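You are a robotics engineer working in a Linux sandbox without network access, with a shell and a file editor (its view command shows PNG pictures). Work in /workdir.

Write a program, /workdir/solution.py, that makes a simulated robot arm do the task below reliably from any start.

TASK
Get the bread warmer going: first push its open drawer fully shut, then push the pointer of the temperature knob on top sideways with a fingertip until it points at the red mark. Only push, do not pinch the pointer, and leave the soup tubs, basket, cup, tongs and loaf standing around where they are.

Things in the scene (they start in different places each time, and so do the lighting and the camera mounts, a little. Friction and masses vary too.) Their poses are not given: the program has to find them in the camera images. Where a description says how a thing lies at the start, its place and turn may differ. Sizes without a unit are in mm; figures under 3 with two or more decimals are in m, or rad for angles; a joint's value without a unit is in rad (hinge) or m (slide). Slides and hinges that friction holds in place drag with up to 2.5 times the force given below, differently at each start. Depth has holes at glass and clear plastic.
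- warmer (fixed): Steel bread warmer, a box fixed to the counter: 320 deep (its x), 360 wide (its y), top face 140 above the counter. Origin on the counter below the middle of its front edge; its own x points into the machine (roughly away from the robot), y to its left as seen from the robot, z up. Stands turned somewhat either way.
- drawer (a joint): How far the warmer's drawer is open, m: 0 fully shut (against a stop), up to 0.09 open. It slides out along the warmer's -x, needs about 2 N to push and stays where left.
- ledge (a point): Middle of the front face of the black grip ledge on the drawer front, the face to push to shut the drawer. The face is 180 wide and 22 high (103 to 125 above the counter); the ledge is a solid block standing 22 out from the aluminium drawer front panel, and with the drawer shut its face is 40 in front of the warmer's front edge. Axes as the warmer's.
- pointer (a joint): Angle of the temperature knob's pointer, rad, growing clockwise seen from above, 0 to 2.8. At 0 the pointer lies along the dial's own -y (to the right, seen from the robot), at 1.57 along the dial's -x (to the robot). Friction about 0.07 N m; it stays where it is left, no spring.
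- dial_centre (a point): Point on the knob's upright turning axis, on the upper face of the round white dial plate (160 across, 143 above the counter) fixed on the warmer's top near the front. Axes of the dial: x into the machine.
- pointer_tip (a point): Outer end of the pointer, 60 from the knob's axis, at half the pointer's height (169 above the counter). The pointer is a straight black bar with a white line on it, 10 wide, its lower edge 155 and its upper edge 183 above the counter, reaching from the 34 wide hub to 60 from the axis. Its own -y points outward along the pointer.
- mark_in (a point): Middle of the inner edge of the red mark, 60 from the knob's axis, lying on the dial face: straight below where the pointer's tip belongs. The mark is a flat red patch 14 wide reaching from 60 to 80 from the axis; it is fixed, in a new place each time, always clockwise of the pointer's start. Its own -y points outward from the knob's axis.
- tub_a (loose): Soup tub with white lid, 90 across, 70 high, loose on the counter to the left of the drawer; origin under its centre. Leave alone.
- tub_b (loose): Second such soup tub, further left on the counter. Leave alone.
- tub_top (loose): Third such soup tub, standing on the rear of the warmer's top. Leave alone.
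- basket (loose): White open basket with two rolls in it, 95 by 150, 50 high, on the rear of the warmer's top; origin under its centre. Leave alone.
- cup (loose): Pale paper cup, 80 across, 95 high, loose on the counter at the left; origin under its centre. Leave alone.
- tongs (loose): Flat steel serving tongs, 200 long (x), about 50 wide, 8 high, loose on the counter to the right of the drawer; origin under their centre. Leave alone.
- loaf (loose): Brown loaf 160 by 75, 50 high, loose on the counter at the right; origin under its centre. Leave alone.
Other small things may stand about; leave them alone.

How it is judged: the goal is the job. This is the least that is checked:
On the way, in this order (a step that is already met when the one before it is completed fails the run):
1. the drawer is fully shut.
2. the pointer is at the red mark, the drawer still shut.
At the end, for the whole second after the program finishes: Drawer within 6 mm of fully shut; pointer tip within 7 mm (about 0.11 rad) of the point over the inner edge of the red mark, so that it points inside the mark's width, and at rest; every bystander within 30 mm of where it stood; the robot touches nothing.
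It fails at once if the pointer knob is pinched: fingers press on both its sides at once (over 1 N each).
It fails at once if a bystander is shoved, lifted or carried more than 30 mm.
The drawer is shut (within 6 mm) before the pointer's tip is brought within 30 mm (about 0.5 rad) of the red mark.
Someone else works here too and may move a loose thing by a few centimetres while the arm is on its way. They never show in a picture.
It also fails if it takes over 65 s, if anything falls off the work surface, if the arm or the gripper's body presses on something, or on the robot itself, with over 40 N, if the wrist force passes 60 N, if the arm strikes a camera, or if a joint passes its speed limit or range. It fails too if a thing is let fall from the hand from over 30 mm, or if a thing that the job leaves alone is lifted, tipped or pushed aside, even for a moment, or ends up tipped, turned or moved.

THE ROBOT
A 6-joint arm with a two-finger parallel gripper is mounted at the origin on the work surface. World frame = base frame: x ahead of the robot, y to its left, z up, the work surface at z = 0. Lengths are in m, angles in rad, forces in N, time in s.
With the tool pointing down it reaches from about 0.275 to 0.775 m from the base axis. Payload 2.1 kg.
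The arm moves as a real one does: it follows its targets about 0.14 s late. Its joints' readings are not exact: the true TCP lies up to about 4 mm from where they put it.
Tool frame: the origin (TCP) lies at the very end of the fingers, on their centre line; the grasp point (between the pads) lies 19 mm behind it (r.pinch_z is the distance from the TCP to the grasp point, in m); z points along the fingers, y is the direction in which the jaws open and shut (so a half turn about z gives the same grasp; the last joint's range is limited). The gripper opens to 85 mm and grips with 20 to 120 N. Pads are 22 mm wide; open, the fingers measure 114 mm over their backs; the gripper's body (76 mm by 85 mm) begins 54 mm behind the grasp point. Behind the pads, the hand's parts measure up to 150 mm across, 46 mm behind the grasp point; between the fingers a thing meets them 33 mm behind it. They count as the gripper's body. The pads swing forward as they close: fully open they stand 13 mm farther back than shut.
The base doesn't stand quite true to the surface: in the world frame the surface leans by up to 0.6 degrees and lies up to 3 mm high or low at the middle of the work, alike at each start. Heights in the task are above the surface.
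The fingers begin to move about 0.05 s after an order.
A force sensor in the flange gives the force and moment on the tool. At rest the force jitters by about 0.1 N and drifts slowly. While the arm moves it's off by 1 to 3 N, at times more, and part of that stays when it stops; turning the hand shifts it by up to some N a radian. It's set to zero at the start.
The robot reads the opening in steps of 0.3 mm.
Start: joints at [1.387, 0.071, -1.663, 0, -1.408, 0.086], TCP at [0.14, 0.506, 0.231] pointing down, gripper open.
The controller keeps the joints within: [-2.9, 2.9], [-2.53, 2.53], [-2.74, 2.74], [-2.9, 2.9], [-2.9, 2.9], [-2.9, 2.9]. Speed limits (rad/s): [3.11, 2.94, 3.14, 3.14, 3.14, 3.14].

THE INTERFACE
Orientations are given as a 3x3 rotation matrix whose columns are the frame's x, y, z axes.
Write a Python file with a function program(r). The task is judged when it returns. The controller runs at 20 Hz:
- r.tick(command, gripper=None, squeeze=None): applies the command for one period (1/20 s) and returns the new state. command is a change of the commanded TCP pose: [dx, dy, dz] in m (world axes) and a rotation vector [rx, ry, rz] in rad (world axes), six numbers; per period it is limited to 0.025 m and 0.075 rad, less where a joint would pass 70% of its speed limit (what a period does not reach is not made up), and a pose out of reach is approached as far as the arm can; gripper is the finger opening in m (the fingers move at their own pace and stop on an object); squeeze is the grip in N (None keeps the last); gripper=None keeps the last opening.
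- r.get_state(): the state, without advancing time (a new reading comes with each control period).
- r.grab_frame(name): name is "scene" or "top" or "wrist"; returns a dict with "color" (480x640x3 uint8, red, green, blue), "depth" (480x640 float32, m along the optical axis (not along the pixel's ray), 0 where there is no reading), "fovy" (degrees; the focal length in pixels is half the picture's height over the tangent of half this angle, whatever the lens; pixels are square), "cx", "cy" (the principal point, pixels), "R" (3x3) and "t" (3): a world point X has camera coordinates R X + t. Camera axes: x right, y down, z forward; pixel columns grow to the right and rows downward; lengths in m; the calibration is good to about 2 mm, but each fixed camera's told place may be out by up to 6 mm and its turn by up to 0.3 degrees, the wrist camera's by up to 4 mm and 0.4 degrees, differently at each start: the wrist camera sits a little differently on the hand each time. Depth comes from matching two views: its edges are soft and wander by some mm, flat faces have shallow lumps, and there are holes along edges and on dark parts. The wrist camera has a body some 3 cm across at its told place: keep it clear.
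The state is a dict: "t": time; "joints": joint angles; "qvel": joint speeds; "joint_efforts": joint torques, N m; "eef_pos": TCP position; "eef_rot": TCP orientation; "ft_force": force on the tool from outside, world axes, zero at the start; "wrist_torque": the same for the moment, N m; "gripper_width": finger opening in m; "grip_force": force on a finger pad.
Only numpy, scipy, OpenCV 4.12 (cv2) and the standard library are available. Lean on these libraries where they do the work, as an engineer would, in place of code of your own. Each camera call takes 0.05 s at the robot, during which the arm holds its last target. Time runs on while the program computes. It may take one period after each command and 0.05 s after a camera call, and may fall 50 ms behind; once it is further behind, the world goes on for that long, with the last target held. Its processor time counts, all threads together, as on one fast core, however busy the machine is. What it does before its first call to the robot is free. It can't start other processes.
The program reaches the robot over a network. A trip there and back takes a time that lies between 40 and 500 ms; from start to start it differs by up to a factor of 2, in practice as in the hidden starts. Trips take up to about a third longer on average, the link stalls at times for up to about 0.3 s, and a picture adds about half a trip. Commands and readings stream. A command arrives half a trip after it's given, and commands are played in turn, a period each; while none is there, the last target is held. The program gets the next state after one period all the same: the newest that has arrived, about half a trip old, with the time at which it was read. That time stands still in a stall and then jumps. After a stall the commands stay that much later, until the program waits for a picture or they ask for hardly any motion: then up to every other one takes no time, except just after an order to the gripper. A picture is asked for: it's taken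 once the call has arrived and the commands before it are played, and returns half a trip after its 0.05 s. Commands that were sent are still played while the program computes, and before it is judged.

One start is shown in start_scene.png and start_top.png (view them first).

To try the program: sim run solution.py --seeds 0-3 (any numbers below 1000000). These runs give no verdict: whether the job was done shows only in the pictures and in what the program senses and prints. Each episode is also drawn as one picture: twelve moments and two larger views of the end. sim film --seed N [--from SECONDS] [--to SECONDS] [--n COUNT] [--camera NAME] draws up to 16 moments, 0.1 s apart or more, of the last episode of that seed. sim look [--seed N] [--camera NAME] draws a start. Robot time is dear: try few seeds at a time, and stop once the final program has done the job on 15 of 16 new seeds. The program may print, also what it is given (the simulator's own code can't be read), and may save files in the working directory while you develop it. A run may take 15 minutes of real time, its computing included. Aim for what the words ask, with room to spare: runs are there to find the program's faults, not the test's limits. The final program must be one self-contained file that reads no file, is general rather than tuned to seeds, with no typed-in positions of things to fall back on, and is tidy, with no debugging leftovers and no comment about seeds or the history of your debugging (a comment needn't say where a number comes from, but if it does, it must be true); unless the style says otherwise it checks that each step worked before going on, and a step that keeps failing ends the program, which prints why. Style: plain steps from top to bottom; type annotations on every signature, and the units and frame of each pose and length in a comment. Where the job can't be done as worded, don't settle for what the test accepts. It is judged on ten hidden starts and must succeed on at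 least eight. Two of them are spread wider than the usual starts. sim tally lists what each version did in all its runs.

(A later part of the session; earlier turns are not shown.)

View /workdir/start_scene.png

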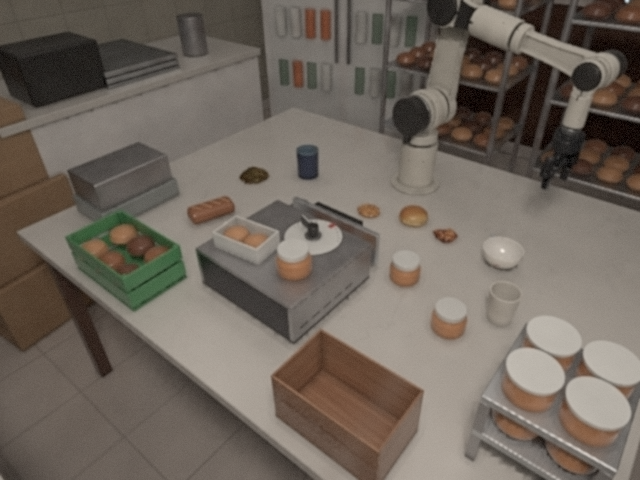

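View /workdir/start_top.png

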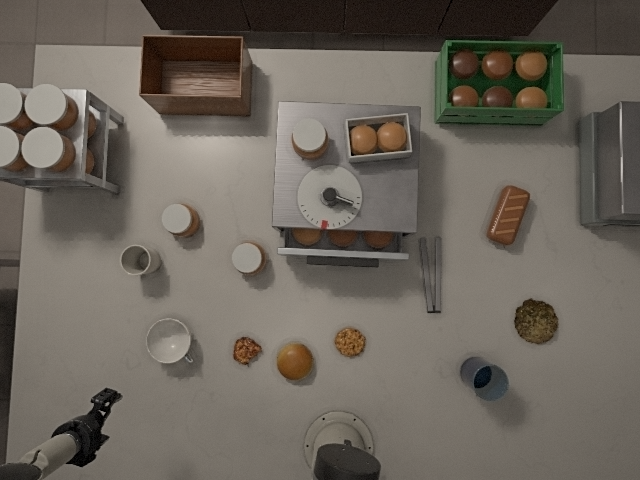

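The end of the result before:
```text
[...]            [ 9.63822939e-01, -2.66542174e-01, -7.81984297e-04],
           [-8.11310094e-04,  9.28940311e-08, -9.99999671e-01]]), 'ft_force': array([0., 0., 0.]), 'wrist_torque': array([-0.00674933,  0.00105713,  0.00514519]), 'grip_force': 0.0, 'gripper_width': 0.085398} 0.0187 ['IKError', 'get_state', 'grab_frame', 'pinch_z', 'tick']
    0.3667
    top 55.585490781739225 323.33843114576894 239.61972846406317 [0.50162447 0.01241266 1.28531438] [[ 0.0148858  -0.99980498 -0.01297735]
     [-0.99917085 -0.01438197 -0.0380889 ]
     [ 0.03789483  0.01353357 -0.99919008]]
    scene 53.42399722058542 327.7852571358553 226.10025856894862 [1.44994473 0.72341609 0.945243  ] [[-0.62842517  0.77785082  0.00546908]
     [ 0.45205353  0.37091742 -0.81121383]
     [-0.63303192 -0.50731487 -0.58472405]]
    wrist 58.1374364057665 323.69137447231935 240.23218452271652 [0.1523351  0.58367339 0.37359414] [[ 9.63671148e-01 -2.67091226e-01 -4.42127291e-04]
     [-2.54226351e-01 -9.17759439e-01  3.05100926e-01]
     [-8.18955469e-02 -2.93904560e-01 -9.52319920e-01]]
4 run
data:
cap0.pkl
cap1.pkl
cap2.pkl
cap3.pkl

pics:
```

```bash
cd /workdir; cat > v.py <<'E'
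import pickle,numpy as np,cv2
def cloud(f):
    fl=240/np.tan(np.radians(f['fovy'])/2)
    v,u=np.mgrid[:480,:640]; d=f['depth']
    return (np.dstack([(u-f['cx'])/fl*d,(v-f['cy'])/fl*d,d])-f['t'])@f['R']
if __name__=="__main__":
  rows=[]
  for k in range(4):
    d=pickle.load(open(f'data/cap{k}.pkl','rb')); f=d['top']
    P=cloud(f); z=np.clip(P[...,2]/0.22*255,0,255).astype(np.uint8)
    zc=cv2.applyColorMap(z,cv2.COLORMAP_TURBO); zc[f['depth']==0]=0
    c=f['color'][...,::-1]
    rows.append(np.vstack([cv2.resize(x[70:330,200:470],None,fx=1.8,fy=1.8,interpolation=cv2.INTER_CUBIC) for x in (c,zc)]))
  cv2.imwrite('o.png',np.hstack(rows))
  cv2.imwrite('o2.png',d['wrist']['color'][...,::-1])
E
python3 v.py
```

View /workdir/o.png

View /workdir/o2.png

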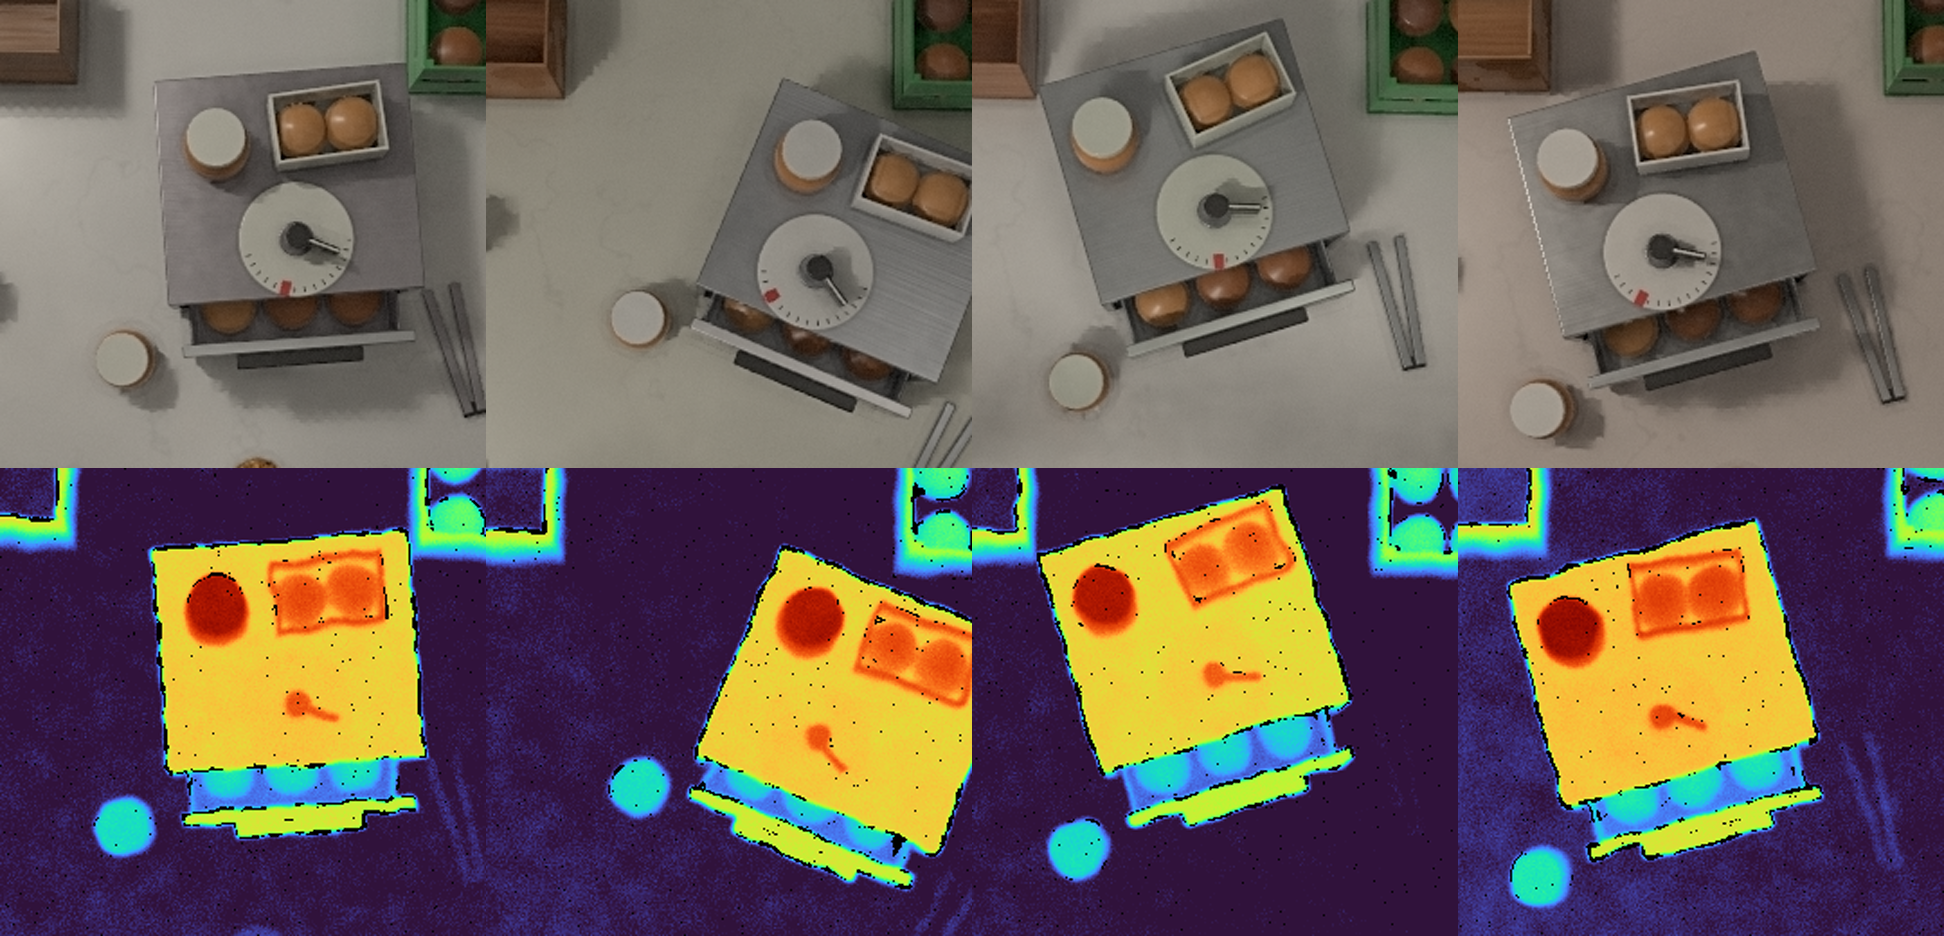

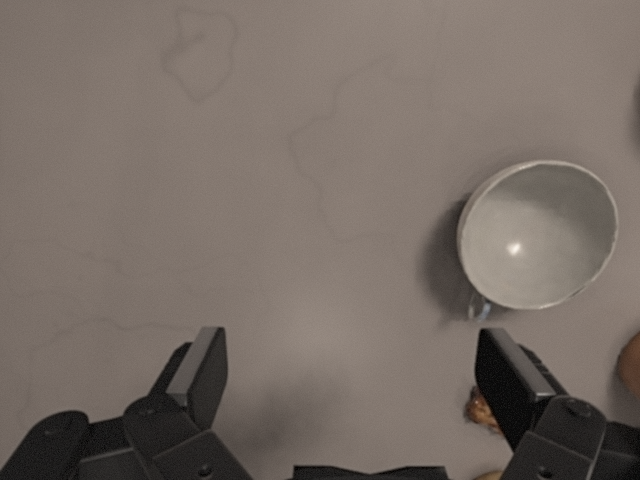

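```bash
cd /workdir; cat > base.py <<'E'
from __future__ import annotations
from typing import Any
import cv2
import numpy as np
from scipy.optimize import least_squares
from scipy.spatial.transform import Rotation
def focal(f): return f["depth"].shape[0]/2/np.tan(np.radians(f["fovy"])/2)
def cloud(f):
    v,u=np.mgrid[:480,:640]; d=np.where(f['depth']>0,f['depth'],np.nan); fl=focal(f)
    return (np.dstack([(u-f['cx'])/fl*d,(v-f['cy'])/fl*d,d])-f['t'])@f['R']
def find_warmer(f):
    P=cloud(f)
    near=(np.hypot(P[...,0],P[...,1])<0.9)&(np.abs(P[...,2])<0.03)
    c=np.median(P[near][:,2])
    h=P[...,2]-c
    m=((h>0.125)&(h<0.24)).astype(np.uint8)
    m=cv2.morphologyEx(m,cv2.MORPH_CLOSE,np.ones((3,3),np.uint8))
    m=cv2.morphologyEx(m,cv2.MORPH_OPEN,cv2.getStructuringElement(cv2.MORPH_ELLIPSE,(21,21)))
    n,lab=cv2.connectedComponents(m)
    best=None
    for i in range(1,n):
        q=P[(lab==i)&(np.abs(h-0.14)<0.015)]
        if len(q)<500: continue
        ctr,sz,ang=cv2.minAreaRect(q[:,:2].astype(np.float32))
        e=np.abs(np.sort(sz)-[.32,.36]).max()
        yaw=(np.radians(ang)+np.pi/4)%(np.pi/2)-np.pi/4
        if best is None or e<best[0]: best=(e,np.array(ctr)-0.16*np.array([np.cos(yaw),np.sin(yaw)]),yaw,np.median(q[:,2]),sz,c)
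    return best
def down(yaw):
    c,s=np.cos(yaw),np.sin(yaw); return np.array([[c,s,0],[s,-c,0],[0,0,-1.]])
class Arm:
    def __init__(s,r):
        s.r=r; s.s=r.get_state(); s.p=s.s['eef_pos'].copy(); s.R=s.s['eef_rot'].copy(); s.log=[]
    def tick(s,dp=np.zeros(3),dr=np.zeros(3)):
        s.s=s.r.tick(np.r_[dp,dr],gripper=0.0,squeeze=40); s.p=s.p+dp; s.R=Rotation.from_rotvec(dr).as_matrix()@s.R
        s.log.append(np.r_[s.s['t'],s.p,s.s['eef_pos'],s.s['ft_force']])
    def move(s,p,yaw,v=0.25):
        dp=p-s.p; dr=Rotation.from_matrix(down(yaw)@s.R.T).as_rotvec()
        n=int(np.ceil(max(np.linalg.norm(dp)/v,np.linalg.norm(dr)/0.9,0.2)*1.57*20))
        for w in np.diff((1-np.cos(np.linspace(0,np.pi,n+1)))/2): s.tick(dp*w,dr*w)
    def wait(s,n):
        for _ in range(n): s.tick()
E
cat base.py > cap2.py; cat >> cap2.py <<'E'
import pickle,os
def program(r):
    a=Arm(r); top=r.grab_frame('top'); e,o,yaw,z,sz,c=find_warmer(top); print(e,o,yaw,z,sz,c)
    x=np.array([np.cos(yaw),np.sin(yaw)])
    a.move(a.p+[0,0,0.07],1.3)
    d={'top':top,'w':(o,yaw,z)}
    a.move(np.r_[o-0.07*x,z+0.15],yaw); a.wait(20); d['w1']=r.grab_frame('wrist'); print(a.s['t'],a.p-a.s['eef_pos'],a.s['ft_force'],a.s['gripper_width'])
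    a.move(np.r_[o+0.0*x,z+0.08],yaw); a.wait(20); d['w2']=r.grab_frame('wrist'); print(a.s['t'],a.p-a.s['eef_pos'],a.s['ft_force'])
    d['log']=np.array(a.log)
    k=len([x for x in os.listdir('data') if x.startswith('b')])
    pickle.dump(d,open(f'data/b{k}.pkl','wb'))
E
python3 -c "
from base import *
import pickle
for k in range(4): print(find_warmer(pickle.load(open(f'data/cap{k}.pkl','rb'))['top']))
" && sim run cap2.py --seeds 4-6
cat > v2.py <<'E'
from base import *
import pickle
rows=[]
for k in range(3):
    d=pickle.load(open(f'data/b{k}.pkl','rb')); col=[]
    for n in ('w1','w2'):
        f=d[n];P=cloud(f); z=np.clip(np.nan_to_num(P[...,2]-0.09)/0.11*255,0,255).astype(np.uint8)
        zc=cv2.applyColorMap(z,cv2.COLORMAP_TURBO); zc[f['depth']==0]=0
        col+=[f['color'][...,::-1],zc]
    rows.append(np.vstack(col))
cv2.imwrite('o.png',np.hstack(rows))
E
python3 v2.py
```

View /workdir/o.png

```text
(np.float64(0.0021976685523986683), array([ 0.55991409, -0.07611901]), np.float64(0.08701550960124693), np.float64(0.1399480765833508), (0.32025519013404846, 0.3578023314476013), np.float64(0.0022300398689714257))
(np.float64(0.0024664771556854315), array([ 0.52630885, -0.11388669]), np.float64(-0.38360784868552056), np.float64(0.13898955091471876), (0.3611520528793335, 0.3175335228443146), np.float64(0.002457842149321235))
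(np.float64(0.001945085525512702), array([ 0.61928333, -0.01633462]), np.float64(0.30765436123840617), np.float64(0.136247562258965), (0.3180549144744873, 0.35842299461364746), np.float64(-0.001778501445418036))
(np.float64(0.0015543556213378773), array([0.5582134 , 0.04560814]), np.float64(0.265717779934767), np.float64(0.14372476459143801), (0.32061779499053955, 0.3584456443786621), np.float64(0.00458953298701123))
seed 4: ran (8.44 s, 0.07 s of it while the program computed)
  peaks (forces smoothed over 0.04 s; joint_speed as a share of its limit): {'wrist_N': 1.15, 'joint_speed': 0.18}
  printed:
    0.0036168467998504705 [0.58188679 0.08324683] -0.23530959022640374 0.1375935021797568 (0.3602680265903473, 0.31638315320014954) -0.00020259363131190785
    5.15 [-5.36864801e-05 -1.96273493e-04 -4.26854683e-04] [0.51589539 3.94897562 0.06738162] 0.0
    6.9583 [-0.00010287 -0.00014942 -0.00071014] [0.64510564 2.69933654 0.46420709]
seed 5: ran (8.09 s, 0.07 s of it while the program computed)
  peaks (forces smoothed over 0.04 s; joint_speed as a share of its limit): {'wrist_N': 1.18, 'joint_speed': 0.18}
  printed:
    0.002555028200149523 [0.55212377 0.14169312] 0.12636745145507222 0.13836827162248572 (0.3190574049949646, 0.35744497179985046) -0.001071657299506377
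    4.825 [-4.65229157e-05 -2.17759228e-04 -4.13906812e-04] [ 1.98534969 -0.38560418  0.19483724] 0.0
    6.625 [-9.01835739e-05 -1.77433492e-04 -6.50372959e-04] [ 2.34586483 -0.59838669 -0.04909592]
seed 6: ran (8.87 s)
  peaks (forces smoothed over 0.04 s; joint_speed as a share of its limit): {'wrist_N': 1.19, 'joint_speed': 0.21}
  printed:
    0.001736507415771471 [ 0.55168696 -0.04782508] -0.044336172669584784 0.13727836057262327 (0.3582634925842285, 0.32137343287467957) -0.0017769297685951528
    5.6417 [-5.16580592e-05 -2.10318681e-04 -4.22295927e-04] [ 0.81047906 -2.5548931   0.12727419] 0.0
    7.4333 [-7.61332167e-05 -1.40217486e-04 -6.14468248e-04] [ 1.44654615 -2.59218965  0.18632043]
seed 4 drawn, picture: /workdir/pics/film_7_4.png
seed 5 drawn, picture: /workdir/pics/film_7_5.png
seed 6 drawn, picture: /workdir/pics/film_7_6.png
3 run
```

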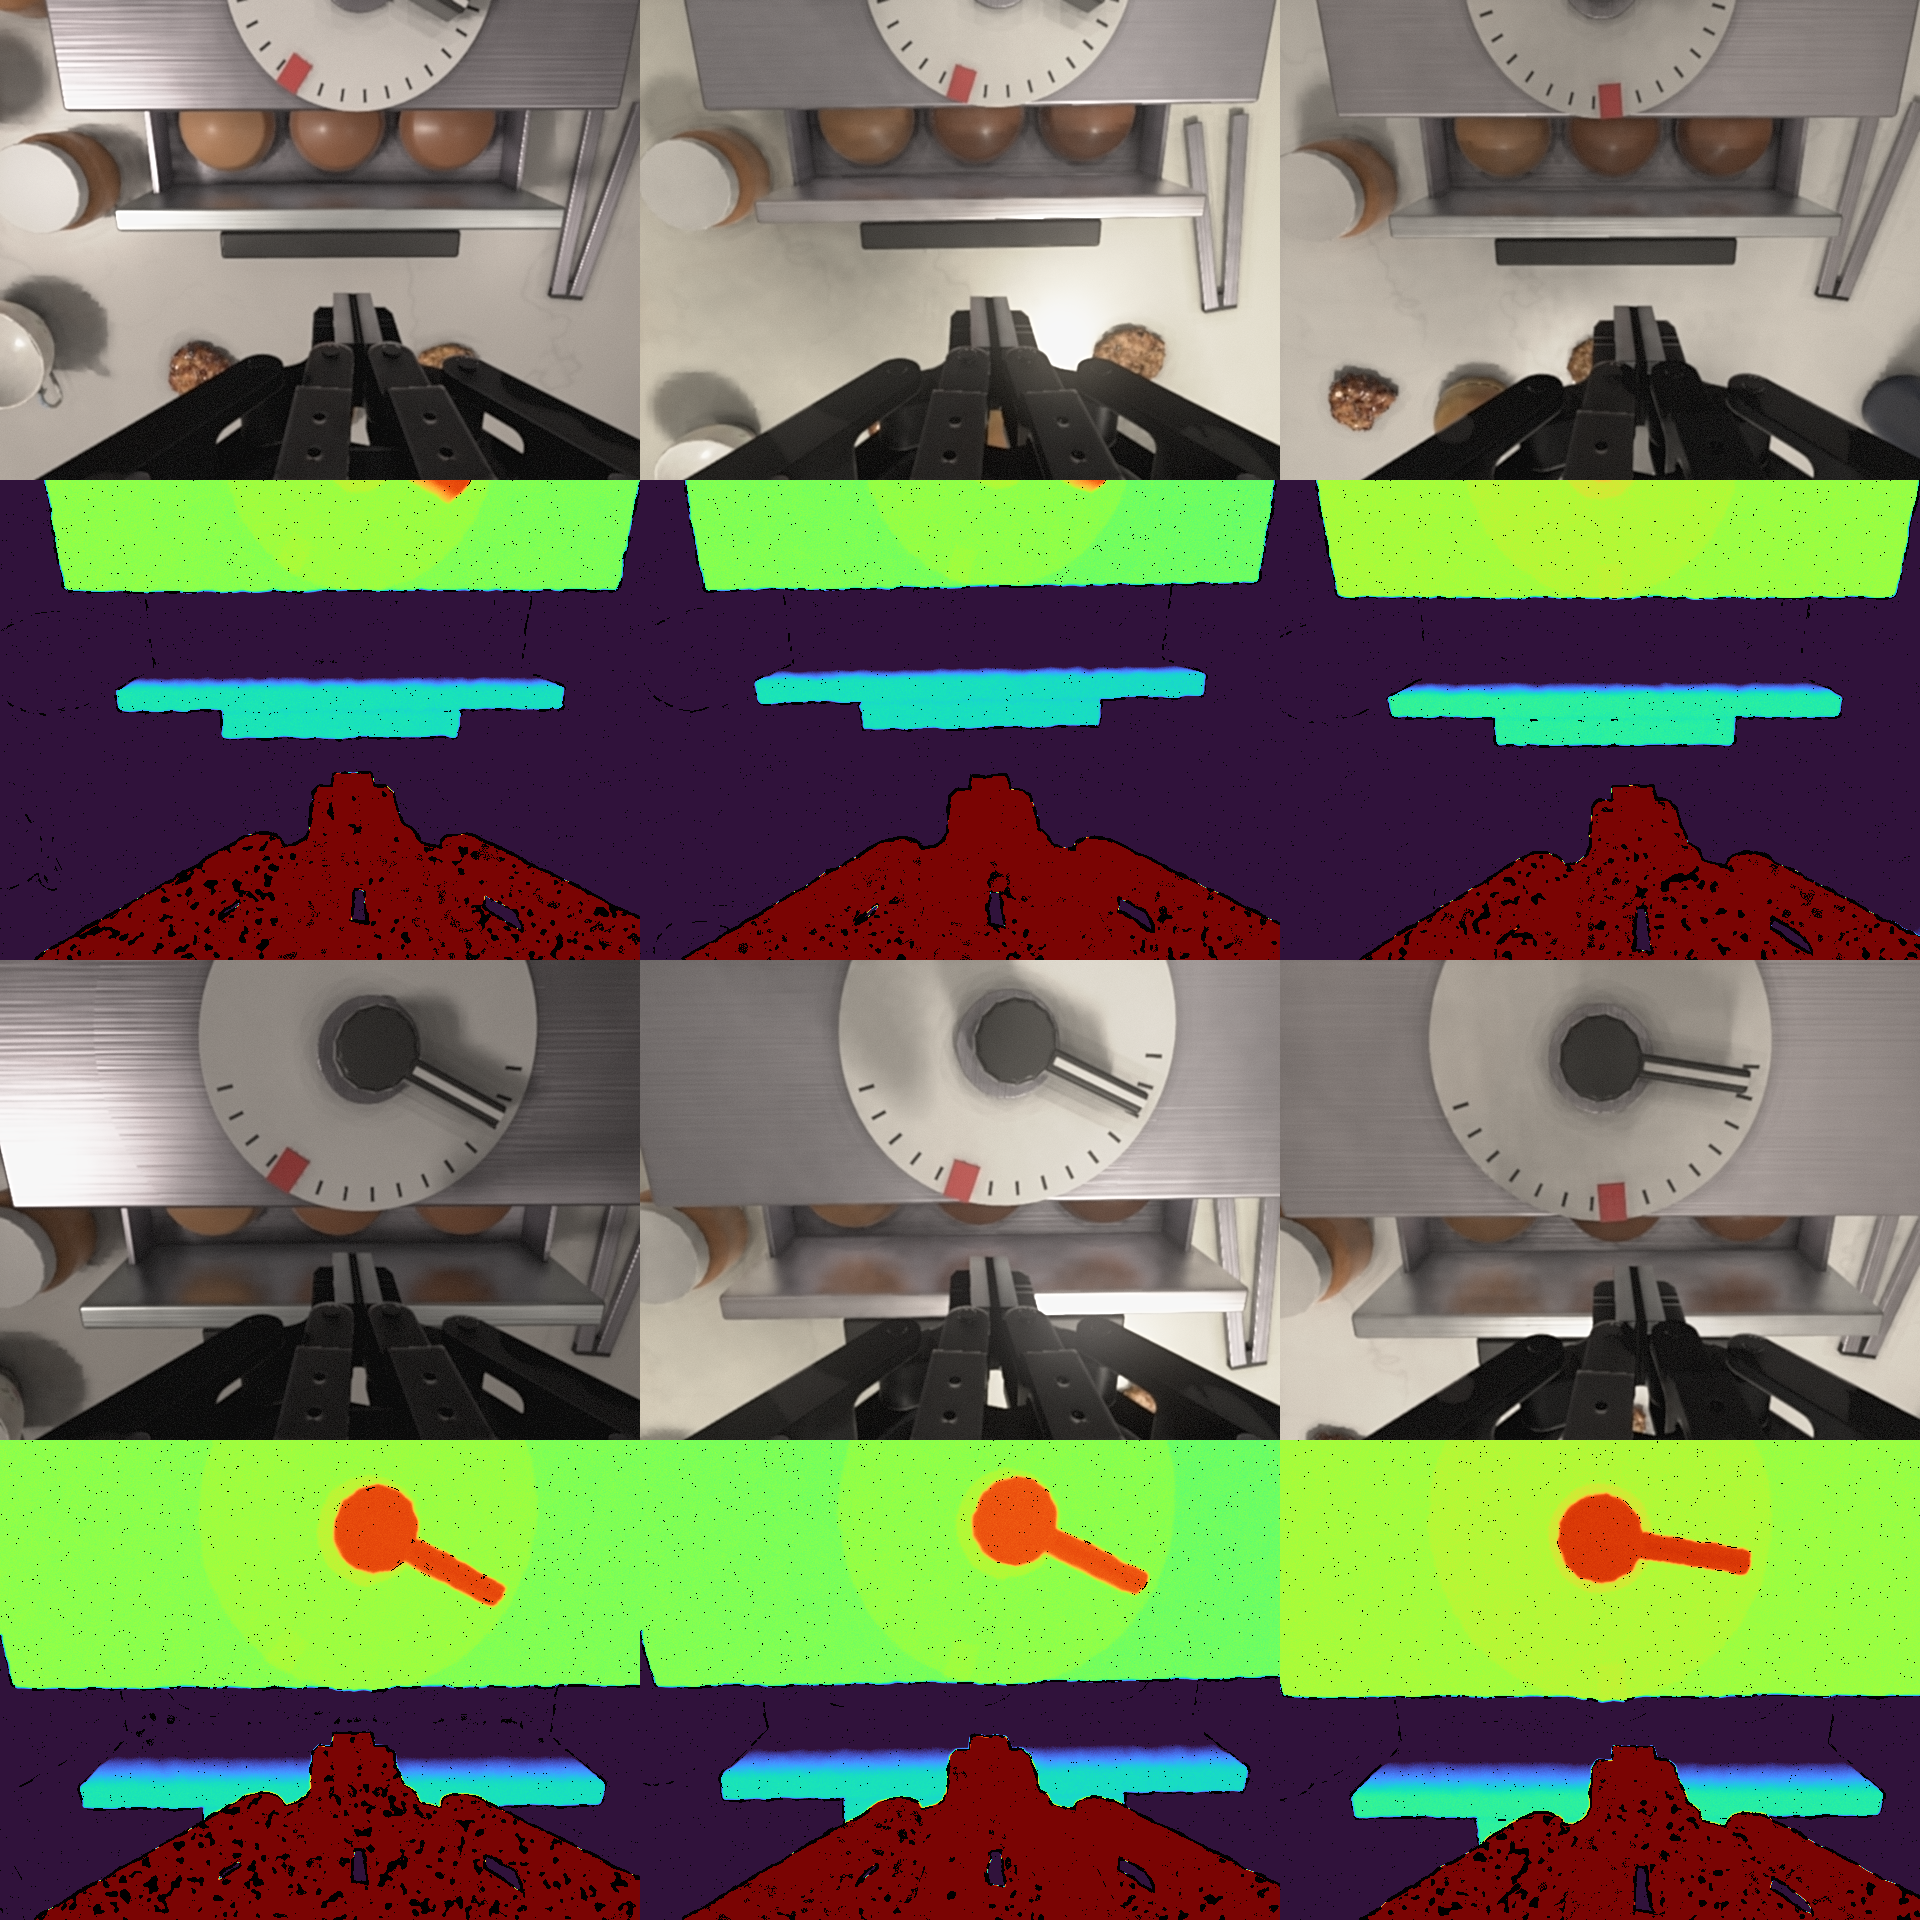

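```bash
cd /workdir; cat > v3.py <<'E'
from base import *
import pickle
np.set_printoptions(precision=4,suppress=True)
ims=[]
for k in range(3):
    d=pickle.load(open(f'data/b{k}.pkl','rb')); o,yaw,z=d['w']; L=d['log']
    x=np.array([np.cos(yaw),np.sin(yaw)])
    for n,p in (('w1',np.r_[o-.07*x,z+.15]),('w2',np.r_[o,z+.08])):
        f=d[n];P=cloud(f)
        T=(P-p)@down(yaw); 
        m=(T[...,2]<0.012)&(T[...,2]>-0.05)&(np.abs(T[...,1])<0.03)&(np.abs(T[...,0])<0.03)
        t=T[m]; zt=np.percentile(t[:,2],99.7)
        s=t[(t[:,2]>zt-0.008)&(t[:,2]<zt-0.002)]
        print(k,n,'tip z',zt,'x',np.median(s[:,0]),'y',np.percentile(s[:,1],[2,98]),np.median(s[:,1]))
        if n=='w1':
          for a in np.arange(0,0.045,0.005):
            s=t[(t[:,2]<zt-a)&(t[:,2]>zt-a-.005)]; 
            if k==0:print('   ',a,np.percentile(s[:,1],[2,98]),np.percentile(s[:,0],[2,50,98]))
        W=np.dstack([(P[...,:2]-o)@x,(P[...,:2]-o)@[-x[1],x[0]],P[...,2]]).reshape(-1,3)
        top=W[(np.abs(W[:,2]-z)<0.01)&(W[:,0]>-.01)&(np.abs(W[:,1])>0.11)]; zz=np.median(top[:,2]); print('  top',zz,z,np.percentile(top[:,0],0.5))
        l=W[(np.abs(W[:,2]-zz+0.015)<0.006)&(W[:,0]<-.02)]
        if n=='w1': print('  ledge',np.percentile(l[:,0],[0.5,99]),np.median(l[l[:,0]<l[:,0].min()+.015],axis=0)-[0,0,zz])
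        else:
            h=W[(W[:,2]-zz>0.03)&(W[:,2]-zz<0.06)&(W[:,0]>0.025)]; print('  knob',np.percentile(h[:,2]-zz,[10,30,50,90]),np.median(h,axis=0))
    print(L[5:70:6,:7])
E
python3 v3.py
```

```text
0 w1 tip z 0.004843056770339572 x 0.007524960496542084 y [-0.0138  0.0219] 0.0010308380785195442
    0.0 [-0.0131  0.0176] [-0.0034  0.0101  0.0117]
    0.005 [-0.0138  0.0198] [-0.0091  0.0099  0.0137]
    0.01 [-0.0121  0.0153] [-0.0012  0.0135  0.0144]
    0.015 [-0.0116  0.0141] [0.0005 0.012  0.0146]
    0.02 [-0.012  0.014] [0.0013 0.0133 0.0146]
    0.025 [-0.0124  0.0134] [-0.0027  0.0133  0.0146]
    0.03 [-0.0123  0.0135] [-0.014   0.0133  0.0144]
    0.035 [-0.0126  0.019 ] [-0.0095  0.0137  0.0145]
    0.04 [-0.0159  0.0202] [-0.0068  0.0096  0.0151]
  top 0.14128562375888545 0.13836827162248572 0.004123072094417073
  ledge [-0.103 -0.064] [-0.3092  0.261  -0.0206]
0 w2 tip z 0.00624549331660048 x 0.010310936750780373 y [-0.0131  0.0225] 0.0037886822040318537
  top 0.14166260888110332 0.13836827162248572 0.004573146341722089
  knob [0.0377 0.0389 0.0394 0.0405] [ 0.0777 -0.0174  0.1811]
[[0.475  0.1399 0.5058 0.2834 0.1397 0.5051 0.2436]
 [0.775  0.1417 0.5038 0.3008 0.1401 0.5069 0.2975]
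 [1.075  0.1563 0.4879 0.3003 0.1456 0.4997 0.3006]
 [1.375  0.1843 0.4575 0.2992 0.1655 0.4779 0.3004]
 [1.675  0.2231 0.4152 0.2978 0.1979 0.4431 0.2993]
 [1.975  0.2696 0.3647 0.2961 0.24   0.3977 0.2979]
 [2.275  0.3197 0.3102 0.2943 0.2819 0.3523 0.2964]
 [2.575  0.369  0.2565 0.2925 0.3312 0.298  0.2948]
 [2.875  0.4134 0.2083 0.2909 0.3791 0.2448 0.2929]
 [3.175  0.4489 0.1696 0.2896 0.4216 0.1983 0.2912]
 [3.475  0.4727 0.1438 0.2887 0.4546 0.1622 0.2899]]
1 w1 tip z 0.004403112590966683 x 0.009491169395199115 y [-0.0139  0.0164] -0.0007333704924336068
  top 0.139592507438556 0.1375935021797568 0.005535512698125836
  ledge [-0.0952 -0.0553] [-0.2609  0.0848 -0.0175]
1 w2 tip z 0.005012938325162669 x 0.008620134477350638 y [-0.0144  0.023 ] -5.3393985232312734e-05
  top 0.13997324228723318 0.1375935021797568 0.006213964203347909
  knob [0.0375 0.0387 0.0392 0.0402] [ 0.0807 -0.0172  0.1792]
[[0.4917 0.1399 0.5058 0.2834 0.1397 0.5051 0.2405]
 [0.7917 0.1415 0.504  0.3008 0.1401 0.507  0.2962]
 [1.0917 0.1549 0.4895 0.3003 0.1444 0.501  0.3007]
 [1.4    0.1806 0.4615 0.2994 0.1627 0.481  0.3005]
 [1.7    0.2169 0.4221 0.2981 0.1923 0.4492 0.2995]
 [2.     0.2611 0.3741 0.2966 0.2316 0.4069 0.2983]
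 [2.3    0.3101 0.3209 0.2948 0.2778 0.357  0.2967]
 [2.6    0.3602 0.2664 0.293  0.3271 0.3027 0.295 ]
 [2.8917 0.408  0.2146 0.2913 0.3749 0.2498 0.2932]
 [3.1917 0.4499 0.169  0.2899 0.421  0.1995 0.2915]
 [3.4917 0.4829 0.1332 0.2887 0.4602 0.1566 0.29  ]]
2 w1 tip z 0.004890373421635427 x 0.0010441224779612168 y [-0.0223  0.0193] -0.005237517509409352
  top 0.1447024636233 0.13727836057262327 -9.273447603340937e-05
  ledge [-0.1073 -0.0679] [-0.255  -0.119  -0.0104]
2 w2 tip z 0.004354719069888527 x 0.0026528903583366947 y [-0.0145  0.0184] 0.005133852408331315
  top 0.14516471446076396 0.13727836057262327 8.739546184767274e-05
  knob [0.0378 0.0388 0.0393 0.0403] [0.0769 0.0042 0.1845]
[[0.3833 0.1399 0.5058 0.2834 0.1397 0.5051 0.2436]
 [0.6917 0.141  0.504  0.3008 0.1401 0.5069 0.2984]
 [0.95   0.1499 0.4896 0.3005 0.1426 0.5014 0.3007]
 [1.2833 0.1673 0.4616 0.2998 0.148  0.493  0.3013]
 [1.5917 0.1923 0.4214 0.2988 0.161  0.4719 0.3005]
 [1.8917 0.2234 0.3712 0.2975 0.1839 0.4359 0.2997]
 [2.1917 0.2592 0.3136 0.2961 0.2131 0.3888 0.2986]
 [2.4833 0.2977 0.2516 0.2946 0.2465 0.3351 0.2974]
 [2.7917 0.3369 0.1885 0.293  0.2852 0.2727 0.2959]
 [3.0917 0.3747 0.1276 0.2915 0.3243 0.2096 0.2944]
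 [3.3833 0.4092 0.0722 0.2902 0.3608 0.1489 0.2927]]
```

```bash
cd /workdir; cat > v4.py <<'E'
from base import *
import pickle
import matplotlib; matplotlib.use('Agg'); import matplotlib.pyplot as plt
fig,ax=plt.subplots(3,3,figsize=(20,14))
for k in range(3):
    d=pickle.load(open(f'data/b{k}.pkl','rb')); o,yaw,z=d['w']
    x=np.array([np.cos(yaw),np.sin(yaw)])
    for n,p in (('w1',np.r_[o-.07*x,z+.15]),('w2',np.r_[o,z+.08])):
        P=cloud(d[n])
        W=np.dstack([(P[...,:2]-o)@x,(P[...,:2]-o)@[-x[1],x[0]],P[...,2]]).reshape(-1,3)
        s=W[(np.abs(W[:,1]-0.0)<0.06)&(W[:,2]<0.2)&(W[:,2]>.1)]; ax[k,0].plot(s[:,0],s[:,2],',')
        s=W[(W[:,0]>0.03)&(W[:,2]<0.2)&(W[:,2]>.1)]; ax[k,1].plot(s[:,1],s[:,2],',')
        T=((P-p)@down(yaw)).reshape(-1,3); t=T[(T[:,2]<0.02)&(T[:,2]>-0.05)&(np.abs(T[:,1])<0.005)&(np.abs(T[:,0])<0.03)]; ax[k,2].plot(t[:,0],t[:,2],'.',ms=2)
for a in ax.flat:a.grid()
plt.tight_layout();plt.savefig('o.png',dpi=85)
E
python3 v4.py
```

View /workdir/o.png

```text
Traceback (most recent call last):
  File "/workdir/v4.py", line 3, in <module>
    import matplotlib; matplotlib.use('Agg'); import matplotlib.pyplot as plt
    ^^^^^^^^^^^^^^^^^
ModuleNotFoundError: No module named 'matplotlib'
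```

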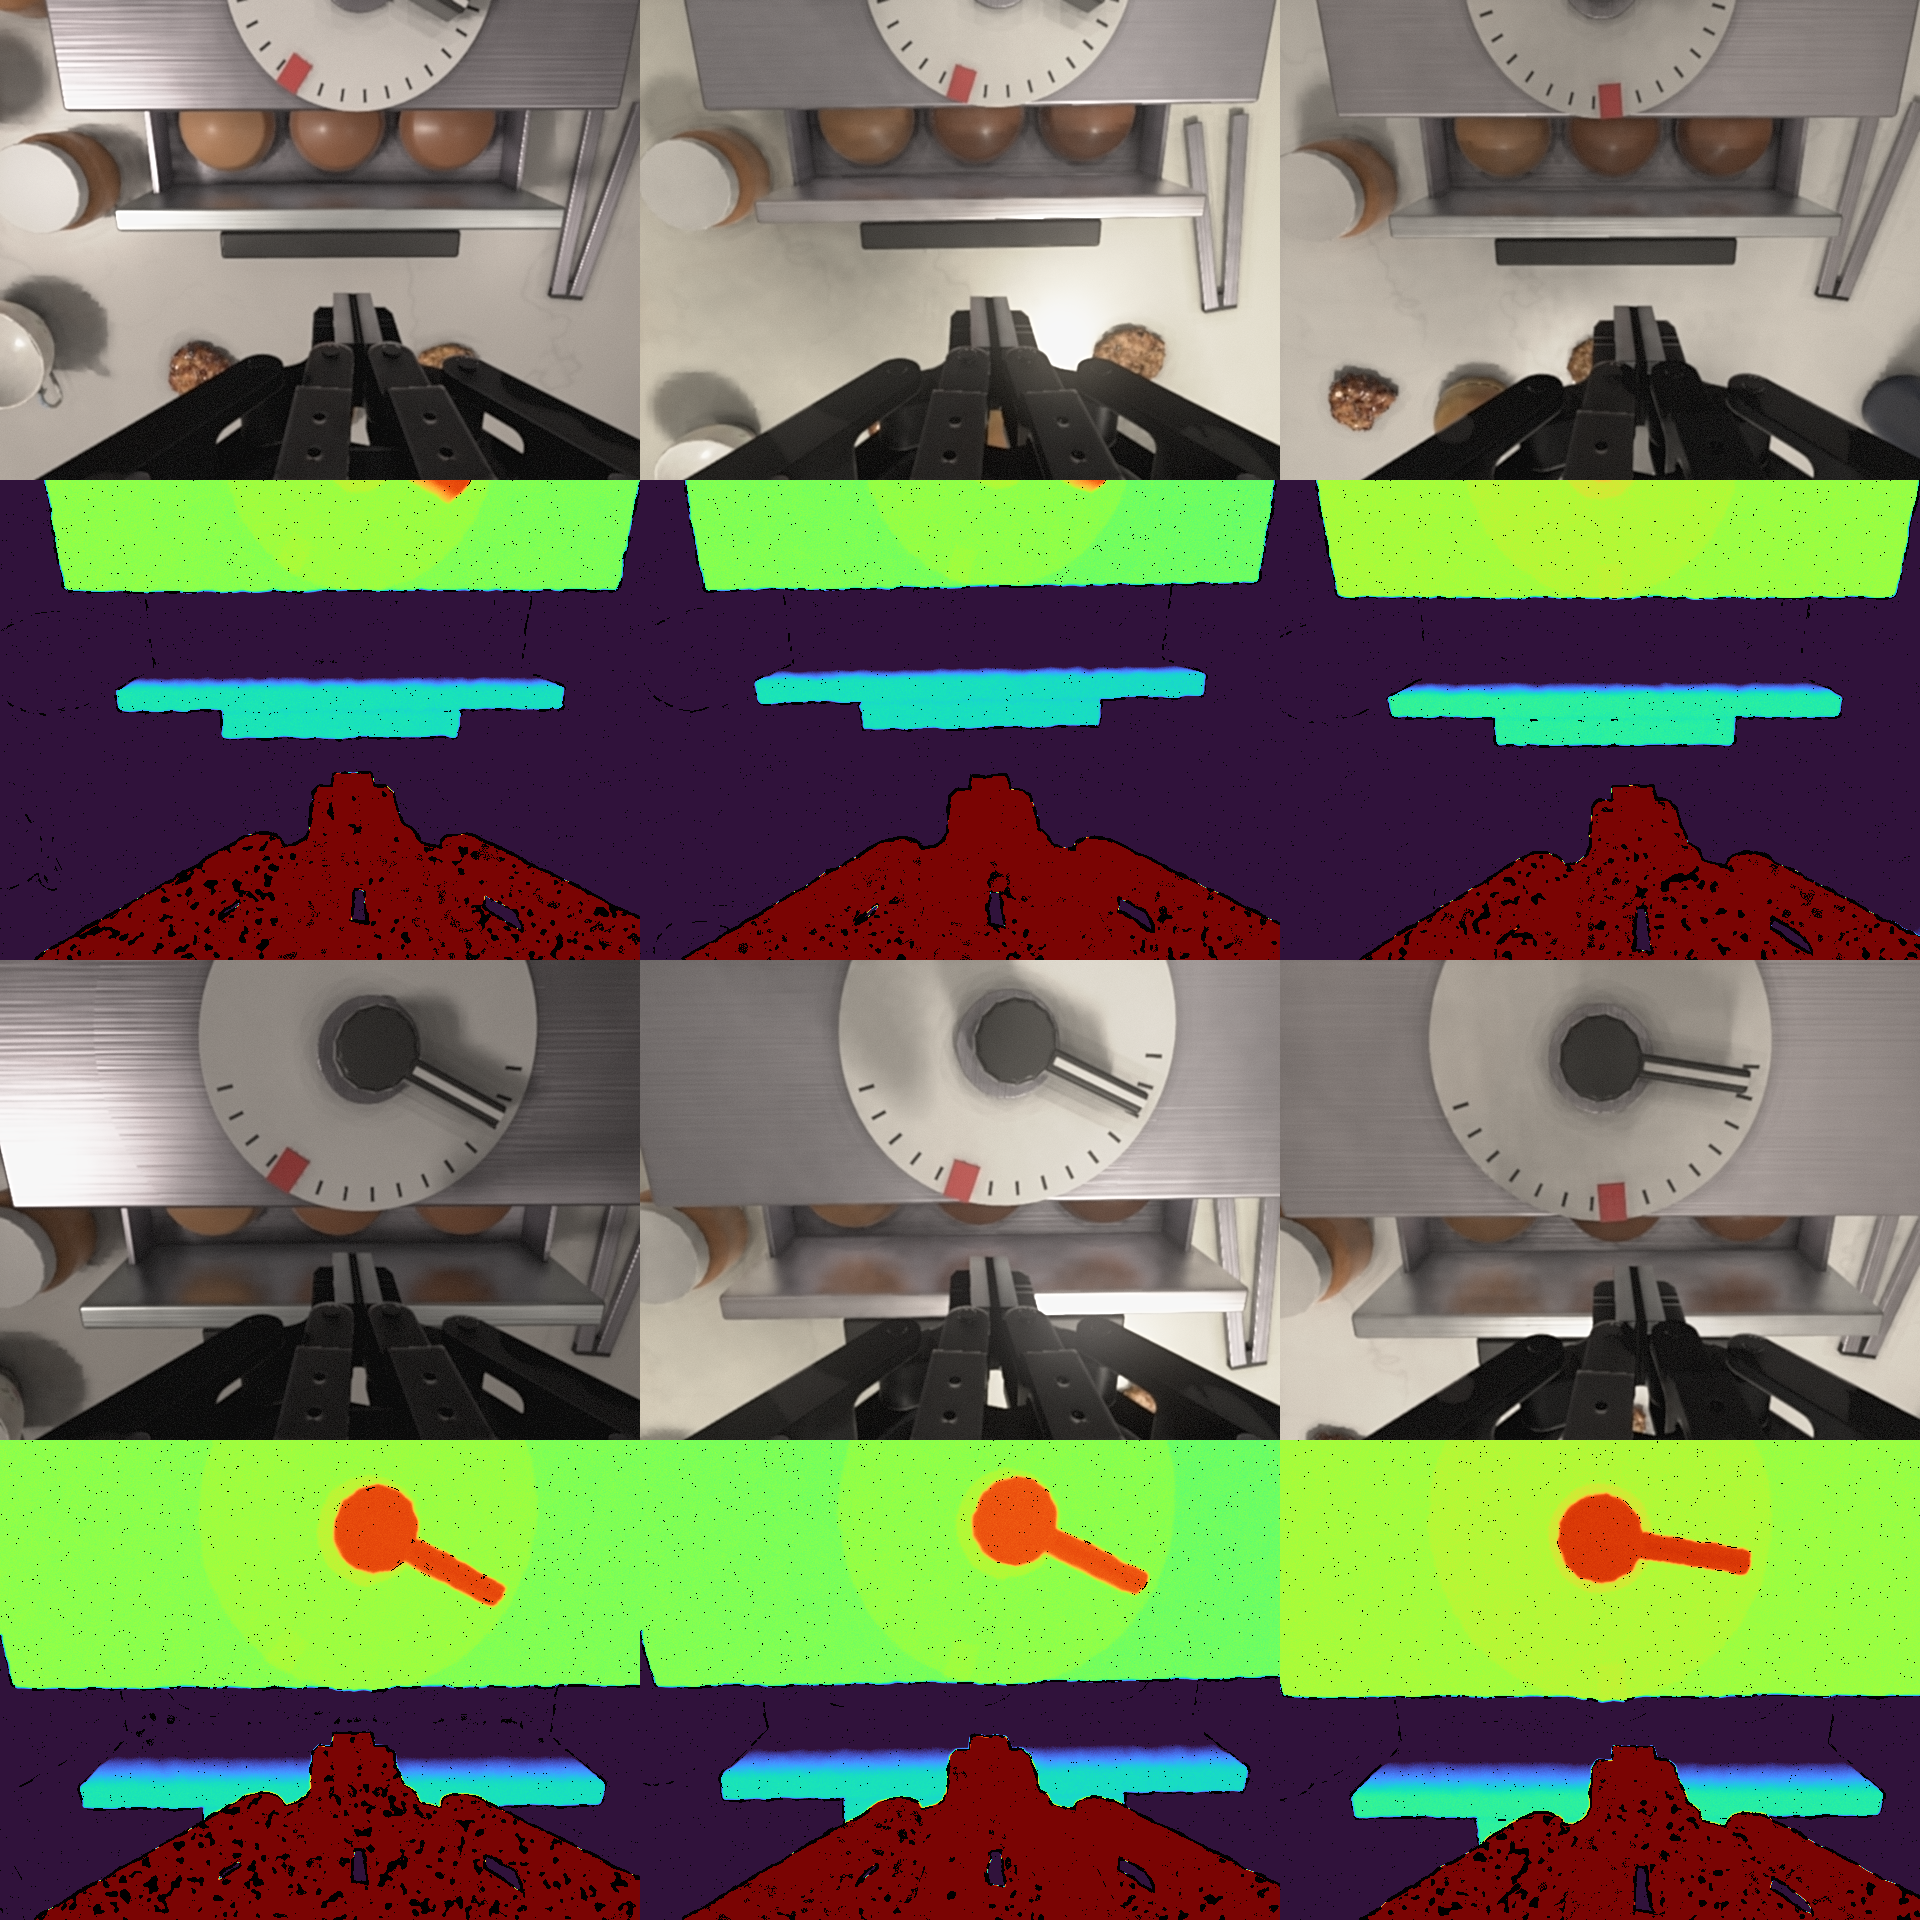

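```bash
cd /workdir; cat > v4.py <<'E'
from base import *
import pickle
def plot(sets,x0,x1,y0,y1,g):
    im=np.full((400,640,3),255,np.uint8)
    X=lambda x:((x-x0)/(x1-x0)*639).astype(int); Y=lambda y:((y1-y)/(y1-y0)*399).astype(int)
    for v in np.arange(np.ceil(x0/g)*g,x1,g): im[:,X(v)]=160 if abs(v)<1e-6 else 225
    for v in np.arange(np.ceil(y0/g)*g,y1,g): im[Y(v)]=225; cv2.putText(im,f'{v*1000:.0f}',(0,int(Y(v))),0,.4,(0,0,0))
    for (x,y),c in zip(sets,[(255,0,0),(0,0,255)]):
        m=(x>x0)&(x<x1)&(y>y0)&(y<y1); im[Y(y[m]),X(x[m])]=c
    return im
rows=[]
for k in range(3):
    d=pickle.load(open(f'data/b{k}.pkl','rb')); o,yaw,z=d['w']
    x=np.array([np.cos(yaw),np.sin(yaw)]); A=[];B=[];C=[]
    for n,p in (('w1',np.r_[o-.07*x,z+.15]),('w2',np.r_[o,z+.08])):
        P=cloud(d[n])
        W=np.dstack([(P[...,:2]-o)@x,(P[...,:2]-o)@[-x[1],x[0]],P[...,2]]).reshape(-1,3)
        s=W[(np.abs(W[:,1]-0.0)<0.06)]; A.append((s[:,0],s[:,2]))
        s=W[(W[:,0]>0.03)]; B.append((s[:,1],s[:,2]))
        T=((P-p)@down(yaw)).reshape(-1,3); t=T[(np.abs(T[:,1])<0.005)]; C.append((t[:,0],-t[:,2]))
    rows.append(np.hstack([plot(A,-.12,.12,.11,.195,.01),plot(B,-.18,.18,.13,.195,.01),plot(C,-.03,.03,-.012,.04,.005)]))
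cv2.imwrite('o.png',np.vstack(rows))
E
python3 v4.py
```

View /workdir/o.png

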